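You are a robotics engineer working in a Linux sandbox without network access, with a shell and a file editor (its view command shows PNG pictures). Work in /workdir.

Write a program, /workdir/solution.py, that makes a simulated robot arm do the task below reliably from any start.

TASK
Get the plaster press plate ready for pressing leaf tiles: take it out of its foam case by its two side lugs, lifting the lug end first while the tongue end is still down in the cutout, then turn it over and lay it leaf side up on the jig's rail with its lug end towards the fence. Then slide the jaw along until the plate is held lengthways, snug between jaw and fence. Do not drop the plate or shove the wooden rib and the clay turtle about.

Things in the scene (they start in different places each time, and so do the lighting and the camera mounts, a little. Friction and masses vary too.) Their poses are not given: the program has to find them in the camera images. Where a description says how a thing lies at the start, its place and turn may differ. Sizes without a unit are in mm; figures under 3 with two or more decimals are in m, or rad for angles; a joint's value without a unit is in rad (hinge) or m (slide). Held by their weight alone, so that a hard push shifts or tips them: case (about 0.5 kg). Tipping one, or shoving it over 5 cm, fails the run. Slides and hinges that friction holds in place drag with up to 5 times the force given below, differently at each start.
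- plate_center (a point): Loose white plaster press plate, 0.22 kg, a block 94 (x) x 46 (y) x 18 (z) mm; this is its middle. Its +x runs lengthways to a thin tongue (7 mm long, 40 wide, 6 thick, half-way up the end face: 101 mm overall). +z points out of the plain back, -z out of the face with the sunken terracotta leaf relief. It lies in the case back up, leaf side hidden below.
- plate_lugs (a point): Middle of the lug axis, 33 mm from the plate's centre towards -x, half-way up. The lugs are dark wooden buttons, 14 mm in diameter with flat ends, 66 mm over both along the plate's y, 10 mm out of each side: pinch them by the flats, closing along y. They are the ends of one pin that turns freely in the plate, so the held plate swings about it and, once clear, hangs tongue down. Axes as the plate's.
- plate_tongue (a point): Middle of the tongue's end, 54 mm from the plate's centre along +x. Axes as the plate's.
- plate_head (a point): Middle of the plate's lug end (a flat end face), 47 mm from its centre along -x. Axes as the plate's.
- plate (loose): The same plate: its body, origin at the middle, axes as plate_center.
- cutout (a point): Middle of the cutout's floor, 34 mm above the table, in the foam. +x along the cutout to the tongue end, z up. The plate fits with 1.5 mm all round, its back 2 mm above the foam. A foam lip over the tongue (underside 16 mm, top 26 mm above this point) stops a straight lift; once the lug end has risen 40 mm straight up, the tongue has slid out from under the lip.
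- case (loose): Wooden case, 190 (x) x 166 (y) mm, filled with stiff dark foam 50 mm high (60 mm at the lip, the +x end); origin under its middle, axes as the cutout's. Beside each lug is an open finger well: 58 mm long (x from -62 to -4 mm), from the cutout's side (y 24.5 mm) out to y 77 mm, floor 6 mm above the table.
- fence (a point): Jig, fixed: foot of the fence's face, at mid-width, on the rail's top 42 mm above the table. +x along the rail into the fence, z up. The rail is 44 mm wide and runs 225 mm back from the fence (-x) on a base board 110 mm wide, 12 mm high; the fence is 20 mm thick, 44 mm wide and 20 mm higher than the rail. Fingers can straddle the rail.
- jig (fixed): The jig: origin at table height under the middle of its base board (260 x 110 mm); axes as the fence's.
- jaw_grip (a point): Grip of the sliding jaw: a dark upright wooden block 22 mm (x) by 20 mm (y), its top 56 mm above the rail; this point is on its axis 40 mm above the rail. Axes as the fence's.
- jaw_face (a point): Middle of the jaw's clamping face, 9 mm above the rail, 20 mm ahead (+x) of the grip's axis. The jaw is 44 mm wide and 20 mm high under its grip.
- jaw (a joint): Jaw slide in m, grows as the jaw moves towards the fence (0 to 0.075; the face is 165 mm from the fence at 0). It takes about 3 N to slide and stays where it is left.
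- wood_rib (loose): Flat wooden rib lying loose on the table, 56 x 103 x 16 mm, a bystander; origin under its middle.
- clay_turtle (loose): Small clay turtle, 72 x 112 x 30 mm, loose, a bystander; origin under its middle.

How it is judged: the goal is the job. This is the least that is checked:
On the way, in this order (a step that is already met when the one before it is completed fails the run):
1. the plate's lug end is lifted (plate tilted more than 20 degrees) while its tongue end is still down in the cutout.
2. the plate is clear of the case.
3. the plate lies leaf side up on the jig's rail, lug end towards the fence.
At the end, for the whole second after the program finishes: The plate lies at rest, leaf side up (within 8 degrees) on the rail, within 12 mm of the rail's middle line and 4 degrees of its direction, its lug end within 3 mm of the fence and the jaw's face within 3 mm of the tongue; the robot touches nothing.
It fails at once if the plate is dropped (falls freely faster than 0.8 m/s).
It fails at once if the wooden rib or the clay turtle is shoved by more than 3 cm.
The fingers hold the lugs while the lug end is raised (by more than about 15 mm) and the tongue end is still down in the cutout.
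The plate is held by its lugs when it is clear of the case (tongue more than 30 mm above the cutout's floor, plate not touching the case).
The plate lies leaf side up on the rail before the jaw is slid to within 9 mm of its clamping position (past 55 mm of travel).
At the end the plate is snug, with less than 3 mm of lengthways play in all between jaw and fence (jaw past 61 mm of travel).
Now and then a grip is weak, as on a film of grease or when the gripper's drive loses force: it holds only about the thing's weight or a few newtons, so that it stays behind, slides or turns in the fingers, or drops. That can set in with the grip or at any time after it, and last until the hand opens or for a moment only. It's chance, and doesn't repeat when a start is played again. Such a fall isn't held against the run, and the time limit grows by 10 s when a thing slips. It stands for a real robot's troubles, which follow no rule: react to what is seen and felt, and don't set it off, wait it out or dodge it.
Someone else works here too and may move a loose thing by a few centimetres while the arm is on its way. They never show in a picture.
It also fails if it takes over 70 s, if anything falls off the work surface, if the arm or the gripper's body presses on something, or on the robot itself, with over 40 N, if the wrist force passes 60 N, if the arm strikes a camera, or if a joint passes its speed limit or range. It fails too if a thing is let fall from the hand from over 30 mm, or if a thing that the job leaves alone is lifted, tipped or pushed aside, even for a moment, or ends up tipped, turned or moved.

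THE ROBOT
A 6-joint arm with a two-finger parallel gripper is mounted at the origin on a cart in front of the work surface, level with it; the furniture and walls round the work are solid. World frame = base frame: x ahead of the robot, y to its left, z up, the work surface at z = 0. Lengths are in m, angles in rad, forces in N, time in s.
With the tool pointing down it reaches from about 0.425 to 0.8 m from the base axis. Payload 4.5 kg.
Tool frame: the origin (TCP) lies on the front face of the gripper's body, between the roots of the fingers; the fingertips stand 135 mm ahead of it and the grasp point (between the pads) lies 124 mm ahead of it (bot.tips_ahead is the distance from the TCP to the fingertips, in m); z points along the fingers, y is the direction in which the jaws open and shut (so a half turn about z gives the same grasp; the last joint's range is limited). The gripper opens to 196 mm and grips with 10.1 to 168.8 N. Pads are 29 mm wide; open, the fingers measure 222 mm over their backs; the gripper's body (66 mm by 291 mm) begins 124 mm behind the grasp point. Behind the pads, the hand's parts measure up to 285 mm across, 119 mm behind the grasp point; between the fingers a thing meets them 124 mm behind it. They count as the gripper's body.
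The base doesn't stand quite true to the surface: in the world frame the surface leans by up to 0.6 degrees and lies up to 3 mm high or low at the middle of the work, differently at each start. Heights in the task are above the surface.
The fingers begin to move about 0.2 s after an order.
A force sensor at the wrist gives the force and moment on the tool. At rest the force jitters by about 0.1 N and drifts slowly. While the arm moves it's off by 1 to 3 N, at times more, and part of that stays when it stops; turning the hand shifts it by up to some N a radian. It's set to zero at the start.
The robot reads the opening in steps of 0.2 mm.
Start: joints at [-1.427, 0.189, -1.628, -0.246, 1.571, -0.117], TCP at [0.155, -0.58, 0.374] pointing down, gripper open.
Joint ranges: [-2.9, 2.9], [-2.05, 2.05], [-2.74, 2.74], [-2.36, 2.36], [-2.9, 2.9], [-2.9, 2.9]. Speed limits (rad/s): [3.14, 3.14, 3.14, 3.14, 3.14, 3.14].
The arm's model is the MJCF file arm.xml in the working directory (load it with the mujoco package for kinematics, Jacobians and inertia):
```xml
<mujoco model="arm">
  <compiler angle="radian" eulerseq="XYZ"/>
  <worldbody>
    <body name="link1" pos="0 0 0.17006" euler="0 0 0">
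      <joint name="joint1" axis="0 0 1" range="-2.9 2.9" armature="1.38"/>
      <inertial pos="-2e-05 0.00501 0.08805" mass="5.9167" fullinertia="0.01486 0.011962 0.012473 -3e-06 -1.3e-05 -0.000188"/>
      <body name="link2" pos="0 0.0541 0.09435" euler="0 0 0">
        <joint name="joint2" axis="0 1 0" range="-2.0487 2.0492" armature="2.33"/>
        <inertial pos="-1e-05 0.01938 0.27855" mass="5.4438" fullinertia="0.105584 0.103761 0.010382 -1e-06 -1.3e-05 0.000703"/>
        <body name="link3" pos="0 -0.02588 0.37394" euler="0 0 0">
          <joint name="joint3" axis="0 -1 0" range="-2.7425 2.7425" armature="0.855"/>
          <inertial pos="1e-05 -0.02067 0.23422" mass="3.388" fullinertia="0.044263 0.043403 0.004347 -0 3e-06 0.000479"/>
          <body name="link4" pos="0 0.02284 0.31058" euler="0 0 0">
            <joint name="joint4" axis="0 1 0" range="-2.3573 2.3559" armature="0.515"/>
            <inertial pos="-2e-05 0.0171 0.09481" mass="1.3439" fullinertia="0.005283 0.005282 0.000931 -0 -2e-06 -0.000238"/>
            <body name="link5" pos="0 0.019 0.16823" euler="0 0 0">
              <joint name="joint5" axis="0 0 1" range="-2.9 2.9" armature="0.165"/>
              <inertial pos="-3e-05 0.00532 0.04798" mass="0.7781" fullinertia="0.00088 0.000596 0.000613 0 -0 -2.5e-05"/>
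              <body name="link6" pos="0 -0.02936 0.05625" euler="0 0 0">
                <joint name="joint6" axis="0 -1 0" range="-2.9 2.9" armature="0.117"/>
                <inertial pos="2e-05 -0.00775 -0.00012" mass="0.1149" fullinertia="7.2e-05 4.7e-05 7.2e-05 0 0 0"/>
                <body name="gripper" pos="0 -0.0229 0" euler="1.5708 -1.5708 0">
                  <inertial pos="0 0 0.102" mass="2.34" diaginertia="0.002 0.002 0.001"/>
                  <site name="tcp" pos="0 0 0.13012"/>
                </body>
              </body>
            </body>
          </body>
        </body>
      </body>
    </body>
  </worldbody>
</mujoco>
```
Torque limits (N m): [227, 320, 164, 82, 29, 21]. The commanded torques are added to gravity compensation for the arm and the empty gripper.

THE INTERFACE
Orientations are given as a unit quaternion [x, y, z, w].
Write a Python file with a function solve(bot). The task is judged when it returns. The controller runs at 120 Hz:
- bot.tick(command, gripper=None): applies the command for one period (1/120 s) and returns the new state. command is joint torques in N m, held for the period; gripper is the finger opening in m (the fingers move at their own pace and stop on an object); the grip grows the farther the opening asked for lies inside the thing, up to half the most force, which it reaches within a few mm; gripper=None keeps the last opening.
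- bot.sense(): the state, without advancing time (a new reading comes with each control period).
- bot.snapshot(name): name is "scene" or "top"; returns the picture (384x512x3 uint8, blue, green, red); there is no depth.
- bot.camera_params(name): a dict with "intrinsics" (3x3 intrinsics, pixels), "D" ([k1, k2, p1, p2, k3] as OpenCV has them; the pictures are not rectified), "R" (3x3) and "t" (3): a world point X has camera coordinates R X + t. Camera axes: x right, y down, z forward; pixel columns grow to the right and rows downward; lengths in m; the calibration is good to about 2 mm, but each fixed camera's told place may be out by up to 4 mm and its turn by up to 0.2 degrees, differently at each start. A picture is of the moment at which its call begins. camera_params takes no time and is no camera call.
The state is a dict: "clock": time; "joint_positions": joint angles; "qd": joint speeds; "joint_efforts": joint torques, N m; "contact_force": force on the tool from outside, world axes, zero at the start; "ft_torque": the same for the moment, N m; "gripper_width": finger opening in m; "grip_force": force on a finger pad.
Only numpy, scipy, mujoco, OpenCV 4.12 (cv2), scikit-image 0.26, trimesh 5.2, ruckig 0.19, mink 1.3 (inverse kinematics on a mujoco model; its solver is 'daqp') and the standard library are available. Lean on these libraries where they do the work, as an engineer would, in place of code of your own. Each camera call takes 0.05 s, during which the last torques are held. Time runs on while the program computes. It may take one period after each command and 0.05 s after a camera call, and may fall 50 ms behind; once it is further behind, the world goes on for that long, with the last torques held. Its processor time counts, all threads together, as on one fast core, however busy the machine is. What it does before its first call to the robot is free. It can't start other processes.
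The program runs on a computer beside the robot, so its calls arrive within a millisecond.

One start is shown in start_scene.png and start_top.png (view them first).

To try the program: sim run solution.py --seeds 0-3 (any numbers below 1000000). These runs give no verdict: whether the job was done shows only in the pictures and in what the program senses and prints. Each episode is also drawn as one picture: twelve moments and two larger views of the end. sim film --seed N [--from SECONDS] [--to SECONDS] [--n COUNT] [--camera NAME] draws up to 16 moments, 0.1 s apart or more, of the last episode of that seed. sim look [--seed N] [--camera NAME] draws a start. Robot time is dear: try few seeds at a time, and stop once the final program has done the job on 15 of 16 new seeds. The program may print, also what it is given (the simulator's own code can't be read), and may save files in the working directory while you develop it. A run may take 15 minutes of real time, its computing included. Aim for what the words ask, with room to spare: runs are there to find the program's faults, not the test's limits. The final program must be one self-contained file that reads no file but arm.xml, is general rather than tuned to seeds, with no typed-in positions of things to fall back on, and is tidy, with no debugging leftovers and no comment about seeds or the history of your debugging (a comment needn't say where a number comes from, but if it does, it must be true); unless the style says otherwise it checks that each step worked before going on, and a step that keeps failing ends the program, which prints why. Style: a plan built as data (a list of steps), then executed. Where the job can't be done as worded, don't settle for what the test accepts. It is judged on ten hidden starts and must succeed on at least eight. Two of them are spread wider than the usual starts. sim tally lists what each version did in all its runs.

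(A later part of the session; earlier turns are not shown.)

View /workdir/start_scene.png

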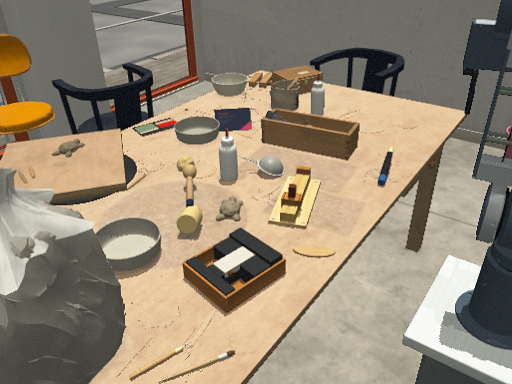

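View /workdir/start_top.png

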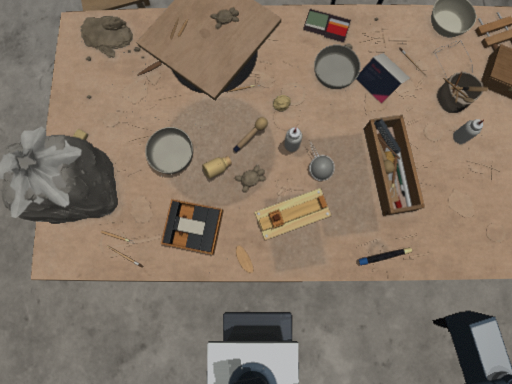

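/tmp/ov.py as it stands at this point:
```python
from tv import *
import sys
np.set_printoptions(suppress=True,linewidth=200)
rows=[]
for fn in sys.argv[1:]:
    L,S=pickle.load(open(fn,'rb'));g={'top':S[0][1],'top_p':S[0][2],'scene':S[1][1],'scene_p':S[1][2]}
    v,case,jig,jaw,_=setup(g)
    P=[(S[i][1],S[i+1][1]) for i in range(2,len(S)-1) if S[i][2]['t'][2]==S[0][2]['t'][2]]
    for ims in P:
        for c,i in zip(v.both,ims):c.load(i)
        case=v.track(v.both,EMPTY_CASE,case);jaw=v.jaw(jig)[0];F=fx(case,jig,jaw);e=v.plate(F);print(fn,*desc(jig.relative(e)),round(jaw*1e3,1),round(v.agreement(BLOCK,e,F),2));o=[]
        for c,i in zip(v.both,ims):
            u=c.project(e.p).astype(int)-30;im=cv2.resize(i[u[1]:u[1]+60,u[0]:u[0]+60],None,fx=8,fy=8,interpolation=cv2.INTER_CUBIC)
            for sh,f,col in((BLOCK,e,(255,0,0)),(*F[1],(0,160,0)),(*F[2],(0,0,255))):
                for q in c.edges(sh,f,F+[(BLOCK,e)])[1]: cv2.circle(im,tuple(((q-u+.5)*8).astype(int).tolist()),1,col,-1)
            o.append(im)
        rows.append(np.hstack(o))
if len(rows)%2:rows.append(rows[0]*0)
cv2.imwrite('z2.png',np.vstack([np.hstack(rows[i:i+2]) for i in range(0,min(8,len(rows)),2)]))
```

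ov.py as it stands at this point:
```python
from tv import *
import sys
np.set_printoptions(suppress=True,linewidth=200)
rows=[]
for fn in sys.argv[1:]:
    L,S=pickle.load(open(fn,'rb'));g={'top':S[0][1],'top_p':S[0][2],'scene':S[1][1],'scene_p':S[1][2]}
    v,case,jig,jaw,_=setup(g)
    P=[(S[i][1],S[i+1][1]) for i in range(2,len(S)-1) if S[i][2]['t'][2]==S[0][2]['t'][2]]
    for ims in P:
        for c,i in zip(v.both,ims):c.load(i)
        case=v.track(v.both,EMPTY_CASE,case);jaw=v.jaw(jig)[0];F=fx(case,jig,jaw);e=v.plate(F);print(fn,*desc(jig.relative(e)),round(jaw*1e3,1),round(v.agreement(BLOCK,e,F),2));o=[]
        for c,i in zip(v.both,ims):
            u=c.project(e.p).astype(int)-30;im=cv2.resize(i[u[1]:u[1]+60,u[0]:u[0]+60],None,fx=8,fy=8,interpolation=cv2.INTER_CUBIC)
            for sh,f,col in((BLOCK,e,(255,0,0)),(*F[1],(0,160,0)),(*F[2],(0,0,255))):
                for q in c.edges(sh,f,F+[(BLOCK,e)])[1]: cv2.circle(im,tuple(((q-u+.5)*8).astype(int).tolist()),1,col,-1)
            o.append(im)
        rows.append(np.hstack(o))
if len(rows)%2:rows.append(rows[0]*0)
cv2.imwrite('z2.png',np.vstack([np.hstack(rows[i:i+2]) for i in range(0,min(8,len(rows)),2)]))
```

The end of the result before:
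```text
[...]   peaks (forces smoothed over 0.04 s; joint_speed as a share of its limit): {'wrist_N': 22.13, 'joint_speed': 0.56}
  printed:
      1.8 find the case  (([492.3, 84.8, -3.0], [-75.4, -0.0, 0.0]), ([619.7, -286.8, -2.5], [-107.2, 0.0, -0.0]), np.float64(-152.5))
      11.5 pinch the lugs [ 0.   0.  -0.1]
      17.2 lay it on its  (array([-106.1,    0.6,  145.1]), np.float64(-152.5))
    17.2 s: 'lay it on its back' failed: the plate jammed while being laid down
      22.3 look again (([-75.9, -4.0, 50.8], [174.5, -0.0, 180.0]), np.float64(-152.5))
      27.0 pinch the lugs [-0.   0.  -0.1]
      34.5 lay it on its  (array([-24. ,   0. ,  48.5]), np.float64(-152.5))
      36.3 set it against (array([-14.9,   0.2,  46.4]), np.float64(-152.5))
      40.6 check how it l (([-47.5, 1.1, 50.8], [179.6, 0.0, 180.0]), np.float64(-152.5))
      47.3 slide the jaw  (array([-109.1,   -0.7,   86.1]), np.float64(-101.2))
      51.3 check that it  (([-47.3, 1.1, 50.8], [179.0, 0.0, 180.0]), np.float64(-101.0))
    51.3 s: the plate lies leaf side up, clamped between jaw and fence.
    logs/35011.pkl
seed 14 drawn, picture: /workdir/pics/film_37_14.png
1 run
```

```bash
cd /workdir; sed -i "s/S\[i\]\[2\]\['t'\]\[2\]==S\[0\]\[2\]\['t'\]\[2\]/S[i][2]['R'][2,2]<-.9/" ov.py; ls -t logs | head -3; f13=logs/$(ls -t logs | sed -n 2p); python ov.py $f13 logs/60451.pkl; cat > pg.py <<'E'
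import pickle,sys,numpy as np
np.set_printoptions(suppress=True,precision=1,linewidth=200)
L,_=pickle.load(open(sys.argv[1],'rb'));a,b,st=map(float,sys.argv[2:5])
for t in np.arange(a,b,st):
    r=L[np.searchsorted(L[:,0],t)];print('%.2f'%t,r[1:4]*1e3,r[11:14],round(r[14]*1e3,1),round(r[15],1))
E
python pg.py logs/60451.pkl 21.4 23.5 .1; echo; python pg.py $f13 22 25 .12; echo; python pg.py logs/35011.pkl 15.9 17.4 .07
```

View /workdir/z2.png

```text
35011.pkl
60451.pkl
45134.pkl
logs/60451.pkl [-141.7   96.2    9. ] [ 176.3   -0.  -180. ] -164.0 0.68
logs/60451.pkl [-144.7   97.4    9. ] [ 175.5   -0.  -180. ] -164.0 0.67
logs/60451.pkl [-79.9   0.2  50.8] [-178.9   -0.  -180. ] -164.0 0.68
logs/60451.pkl [-46.8   0.1  50.8] [-179.9   -0.  -180. ] -164.0 0.65
logs/60451.pkl [-46.9  -0.   50.8] [-179.5   -0.  -180. ] -101.5 0.67
logs/60451.pkl [-141.7   96.2    9. ] [ 176.3   -0.  -180. ] -164.0 0.68
logs/60451.pkl [-144.7   97.4    9. ] [ 175.5   -0.  -180. ] -164.0 0.67
logs/60451.pkl [-79.9   0.2  50.8] [-178.9   -0.  -180. ] -164.0 0.68
logs/60451.pkl [-46.8   0.1  50.8] [-179.9   -0.  -180. ] -164.0 0.65
logs/60451.pkl [-46.9  -0.   50.8] [-179.5   -0.  -180. ] -101.5 0.67
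21.40 [ 612.4 -170.8   41.1] [0.3 0.1 0.5] 132.1 0.0
21.50 [ 612.4 -170.8   35.1] [ 0.6 -0.4 -0. ] 132.1 0.0
21.60 [ 612.4 -170.8   29.1] [-0.3 -0.9  0.1] 132.1 0.0
21.70 [ 612.4 -170.8   22.6] [-0.1 -0.6  0.5] 132.1 0.0
21.80 [ 612.4 -170.8   16.6] [ 0.2 -0.5  0.5] 132.1 0.0
21.90 [ 612.4 -170.8   12.1] [-1.2 -1.2  3.7] 131.8 0.0
22.00 [ 612.4 -170.8   13.1] [ 1.7 -1.1  4.1] 132.1 1.9
22.10 [ 612.4 -170.8   13.5] [ 3.3 -1.4  2.8] 132.1 1.3
22.20 [ 612.4 -170.8   14.2] [ 3.3 -1.5  2.9] 132.1 1.3
22.30 [ 612.4 -170.8   14.2] [ 1.  -0.6  1.3] 132.1 0.5
22.40 [ 612.4 -170.8   14.2] [ 0.2 -0.2  0.1] 132.1 0.0
22.50 [ 612.4 -170.8   14.2] [ 0.1 -0.2  0.1] 131.6 0.0
22.60 [ 612.4 -170.8   14.2] [ 0.1 -0.4  0.2] 117.4 0.0
22.70 [ 612.4 -170.8   14.2] [ 0.2 -0.4 -0.1] 110.0 0.0
22.80 [ 612.4 -170.8   14.2] [ 0.2 -0.4 -0. ] 106.0 0.0
22.90 [ 612.4 -170.8   14.2] [ 0.1 -1.1 -0.7] 102.4 0.3
23.00 [ 612.4 -170.8   14.2] [-0.1 -0.9 -1.6] 100.4 84.3
23.10 [ 612.4 -170.8   14.2] [ 0.2 -0.2 -2.7] 100.4 84.3
23.20 [ 612.4 -170.8   14.2] [-0.2 -0.1 -2. ] 100.8 35.7
23.30 [ 612.4 -170.8   15.6] [ 0.1 -0.2 -4.7] 100.8 34.5
23.40 [ 612.4 -170.8   25.5] [-0.4 -0.8 -3.1] 97.9 0.0
23.50 [ 612.4 -170.8   36. ] [ 2.2 -1.4  6. ] 93.6 0.0

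22.00 [ 612.4 -170.8   13. ] [ 2.1 -1.4  3.9] 132.1 1.9
22.12 [ 612.4 -170.8   13.7] [ 3.3 -1.3  2.9] 132.1 1.4
22.24 [ 612.4 -170.8   14.2] [ 2.2 -1.   2.2] 132.1 1.0
22.36 [ 612.4 -170.8   14.2] [ 0.4 -0.3  0.5] 132.1 0.2
22.48 [ 612.4 -170.8   14.2] [ 0.3 -0.2  0.2] 132.1 0.0
22.60 [ 612.4 -170.8   14.2] [ 0.1 -0.4  0.2] 117.4 0.0
22.72 [ 612.4 -170.8   14.2] [ 0.3 -0.4 -0.1] 109.1 0.0
22.84 [ 612.4 -170.8   14.2] [ 0.3 -0.3  0. ] 104.6 0.0
22.96 [ 612.4 -170.8   14.2] [ 0.1 -1.2 -1.6] 100.8 56.8
23.08 [ 612.4 -170.8   14.2] [-0.1 -0.7 -2. ] 100.4 84.3
23.20 [ 612.4 -170.8   14.2] [-0.2 -0.1 -2. ] 100.8 35.7
23.32 [ 612.4 -170.8   16.5] [ 0.1 -0.1 -4.7] 100.8 34.5
23.44 [ 612.4 -170.8   31.2] [-2.8  1.   5.7] 95.4 0.0
23.56 [ 612.4 -170.8   36.2] [ 0.5 -0.3 -1.2] 93.1 0.0
23.68 [ 612.4 -170.8   42.9] [ 0.3 -0.8 -3.3] 92.9 0.0
23.80 [ 612.4 -170.8   67. ] [ 0.1 -0.4 -2.5] 92.9 0.0
23.92 [ 612.4 -170.8  103. ] [ 0.4  0.6 -0.5] 92.9 0.0
24.04 [ 612.4 -170.8  143.6] [0.1 0.2 1.4] 92.9 0.0
24.16 [ 612.4 -170.8  180.3] [-0.  -0.1  2.9] 92.9 0.0
24.28 [ 612.4 -170.8  199.9] [-0.1 -0.8  2.8] 92.9 0.0
24.40 [ 612.4 -170.8  205. ] [ 0.3 -0.3  0.8] 92.9 0.0
24.52 [ 611.7 -172.9  205.1] [1.3 3.1 0. ] 92.9 0.0
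24.64 [ 605.7 -189.4  206.3] [2.5 3.7 1. ] 92.9 0.0
24.76 [ 587.9 -232.2  209.4] [3.1 4.6 0.6] 92.9 0.0
24.88 [ 555.3 -293.9  214.1] [2.9 3.8 0. ] 92.9 0.0

15.90 [ 658.  -164.1  170.6] [ 0.2  1.  -3.7] 65.0 84.4
15.97 [ 658.  -164.1  159.9] [-0.1  0.9 -4.1] 65.0 84.4
16.04 [ 658.  -164.1  151.9] [-0.9  0.5 -1.8] 66.4 0.0
16.11 [ 658.  -164.1  145.9] [ 0.4  0.1 -1.2] 68.4 0.0
16.18 [ 658.  -164.1  143.2] [ 0.5  0.3 -0.8] 68.8 0.0
16.25 [ 658.  -164.1  142.5] [ 0.1  0.3 -0.2] 69.1 0.0
16.32 [ 658.  -164.1  142.5] [1.4 0.4 0.1] 68.2 0.4
16.39 [ 658.  -164.1  142.4] [0.1 1.1 2.7] 63.7 84.4
16.46 [ 658.  -164.1  142.1] [1.4 0.3 3.4] 63.2 84.4
16.53 [ 658.  -164.1  142.3] [0.8 0.6 2.9] 63.2 84.4
16.60 [ 658.  -164.1  142.3] [0.9 0.6 2.9] 63.2 84.4
16.67 [ 658.  -164.2  142.3] [1.  0.5 2.9] 63.2 84.4
16.74 [ 657.9 -164.6  142.3] [1.3 1.  3.8] 63.2 84.4
16.81 [ 657.6 -165.6  142.4] [1.2 1.7 6.5] 63.2 84.4
16.88 [ 657.1 -167.1  142.4] [0.6 1.6 9.7] 63.2 84.5
16.95 [ 656.3 -169.7  142.4] [-0.3  1.9  9.4] 63.2 84.4
17.02 [ 655.4 -172.7  142.3] [-1.6  2.3  9.6] 63.2 84.4
17.09 [ 654.2 -176.5  142.1] [-1.7  1.9 12.9] 63.2 84.4
17.16 [ 652.6 -181.7  141.6] [-4.  2. 17.] 63.2 84.5
17.23 [ 651.7 -184.6  141.2] [-3.7  2.5 16. ] 63.2 84.5
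17.30 [ 651.7 -184.6  141.2] [-4.7  0.8 18.3] 63.2 84.5
17.37 [ 651.7 -184.6  140.8] [-5.9  1.1 21.8] 63.2 84.5
```

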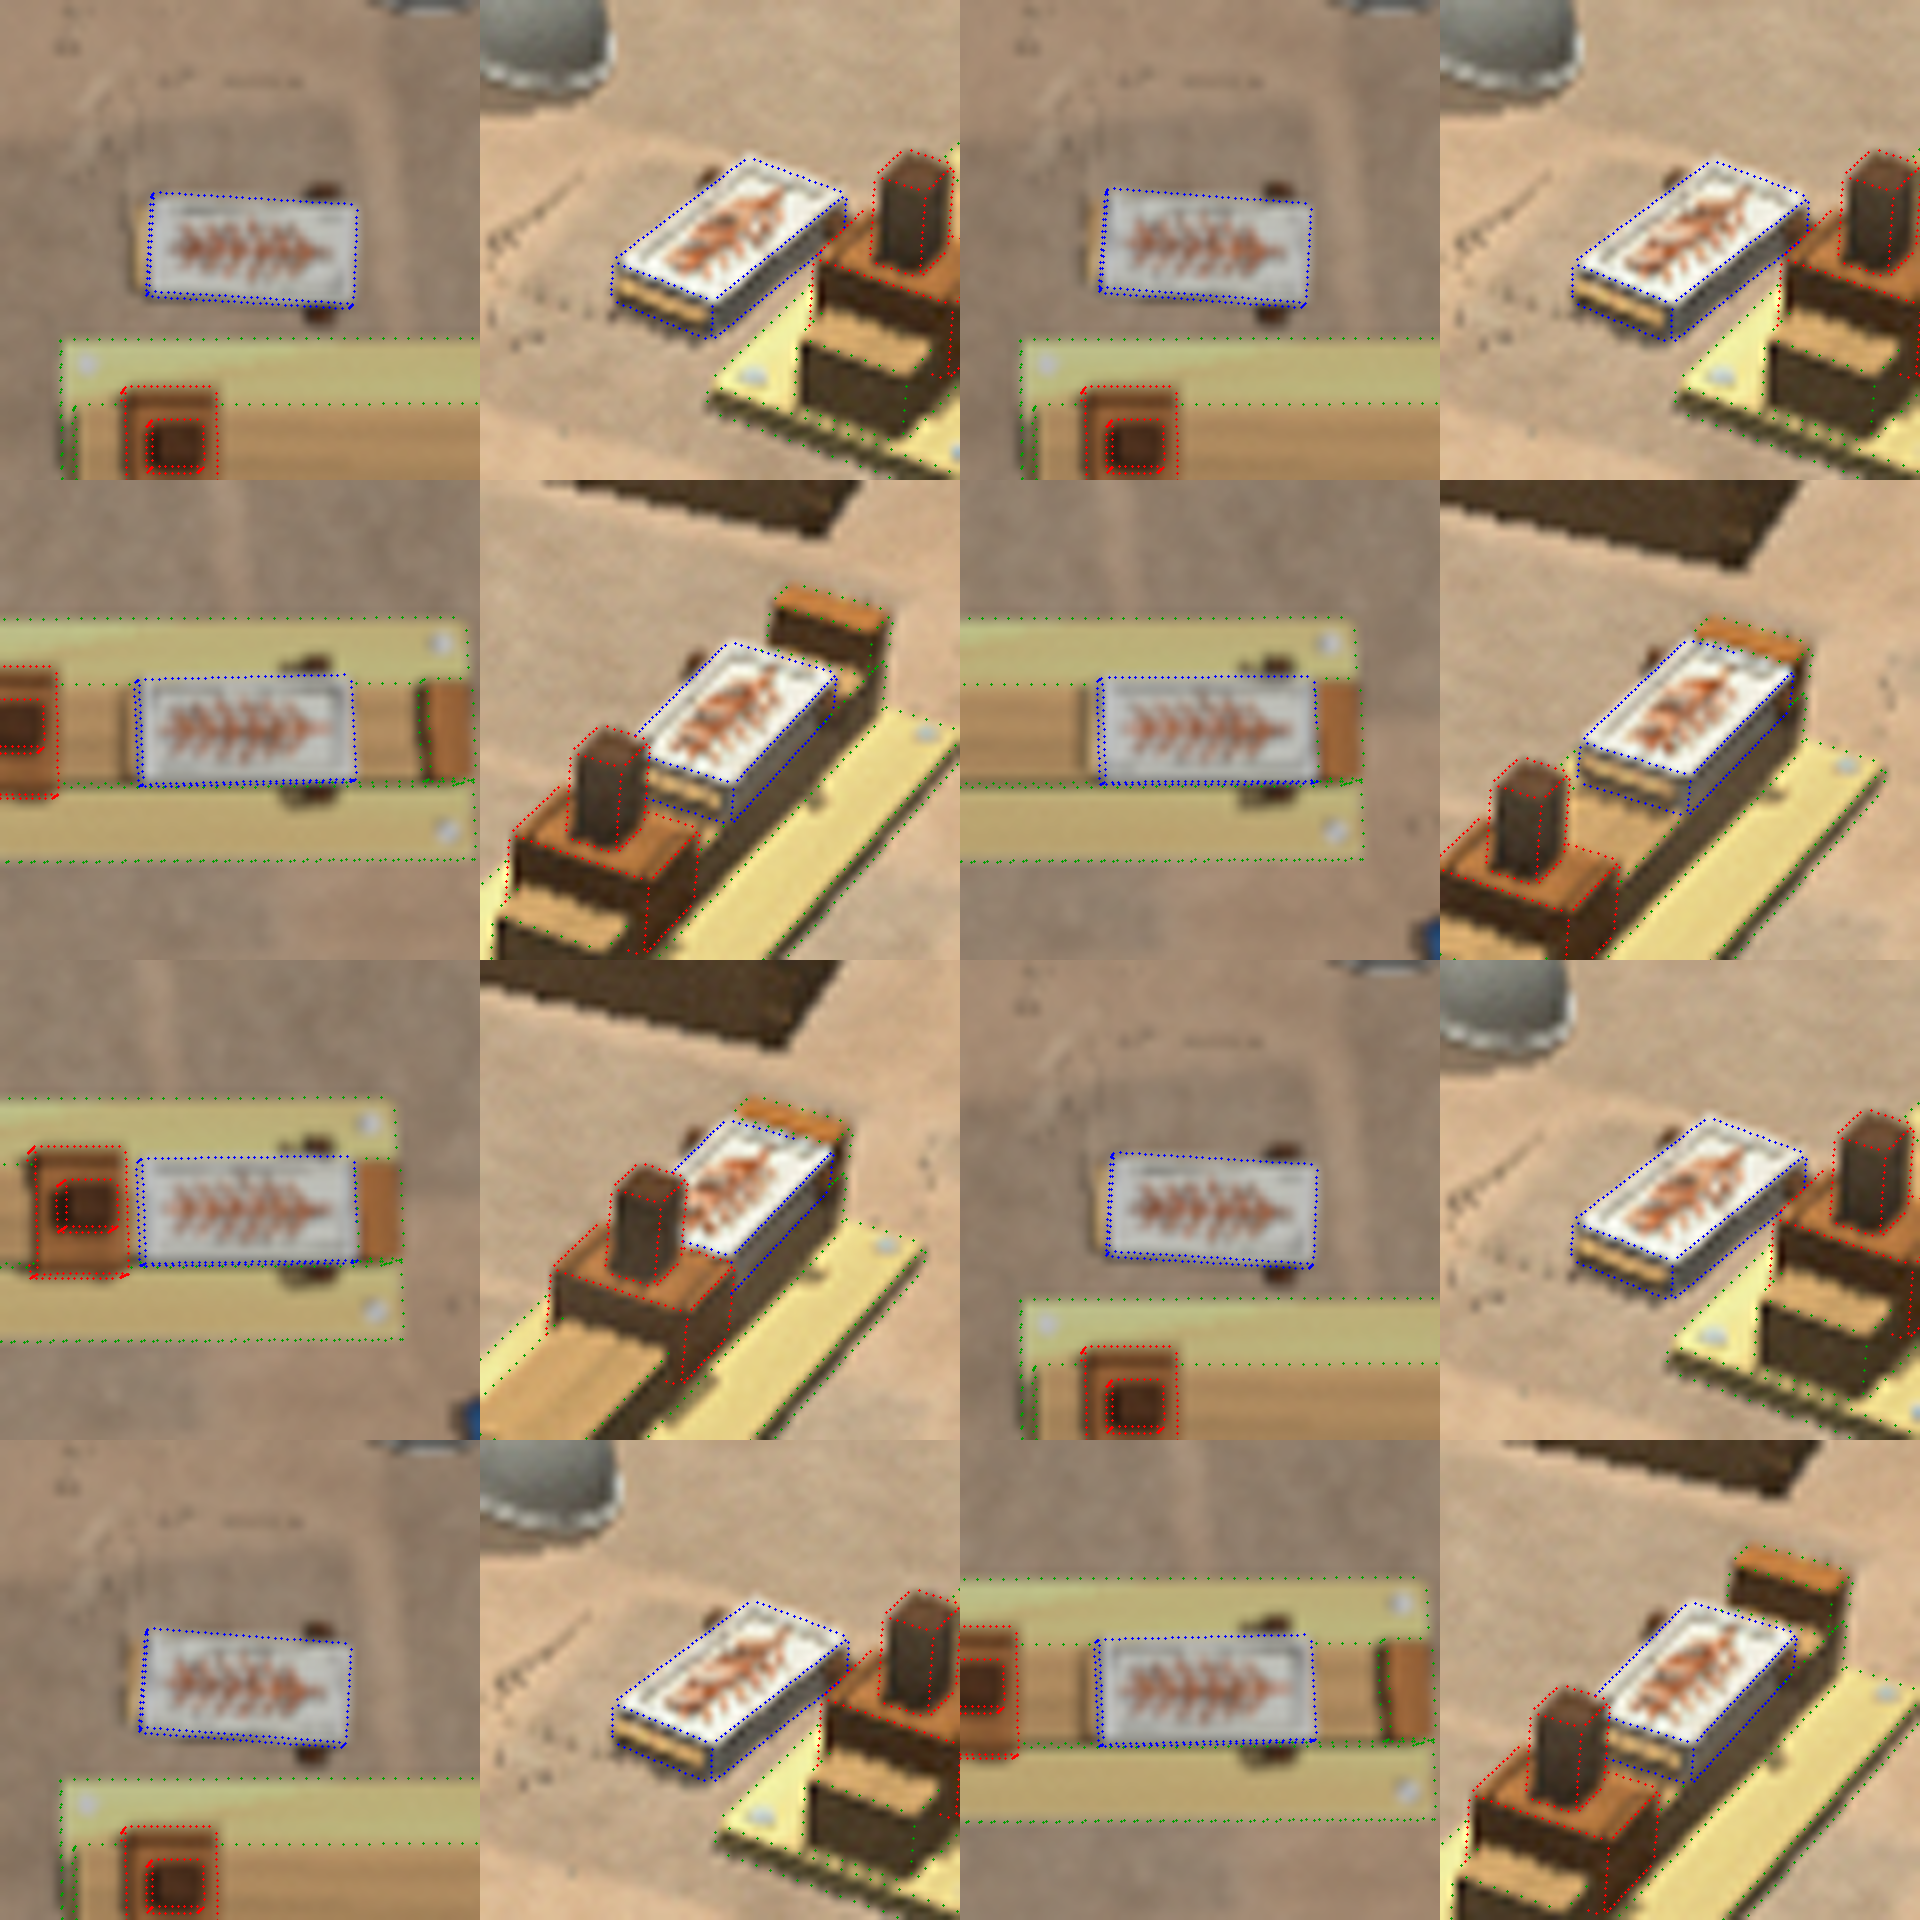

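```bash
cd /workdir; sim film --seed 13 --from 18 --to 24 --n 4; sim film --seed 13 --from 18 --to 40 --n 3 --camera top; ls -t pics | head -2; python -c "
import cv2,glob,os,numpy as np
fs=sorted(glob.glob('pics/part*'),key=os.path.getmtime)[-2:]
for f in fs: print(cv2.imread(f).shape)
ims=[cv2.imread(f) for f in fs];w=1900
cv2.imwrite('z.png',np.vstack([cv2.resize(i,(w,int(i.shape[0]*w/i.shape[1])),interpolation=cv2.INTER_CUBIC) for i in ims]))"
```

View /workdir/z.png

```text
picture: /workdir/pics/part_1_13.png
picture: /workdir/pics/part_2_13.png
part_2_13.png
part_1_13.png
(900, 1200, 3)
(900, 1200, 3)
```

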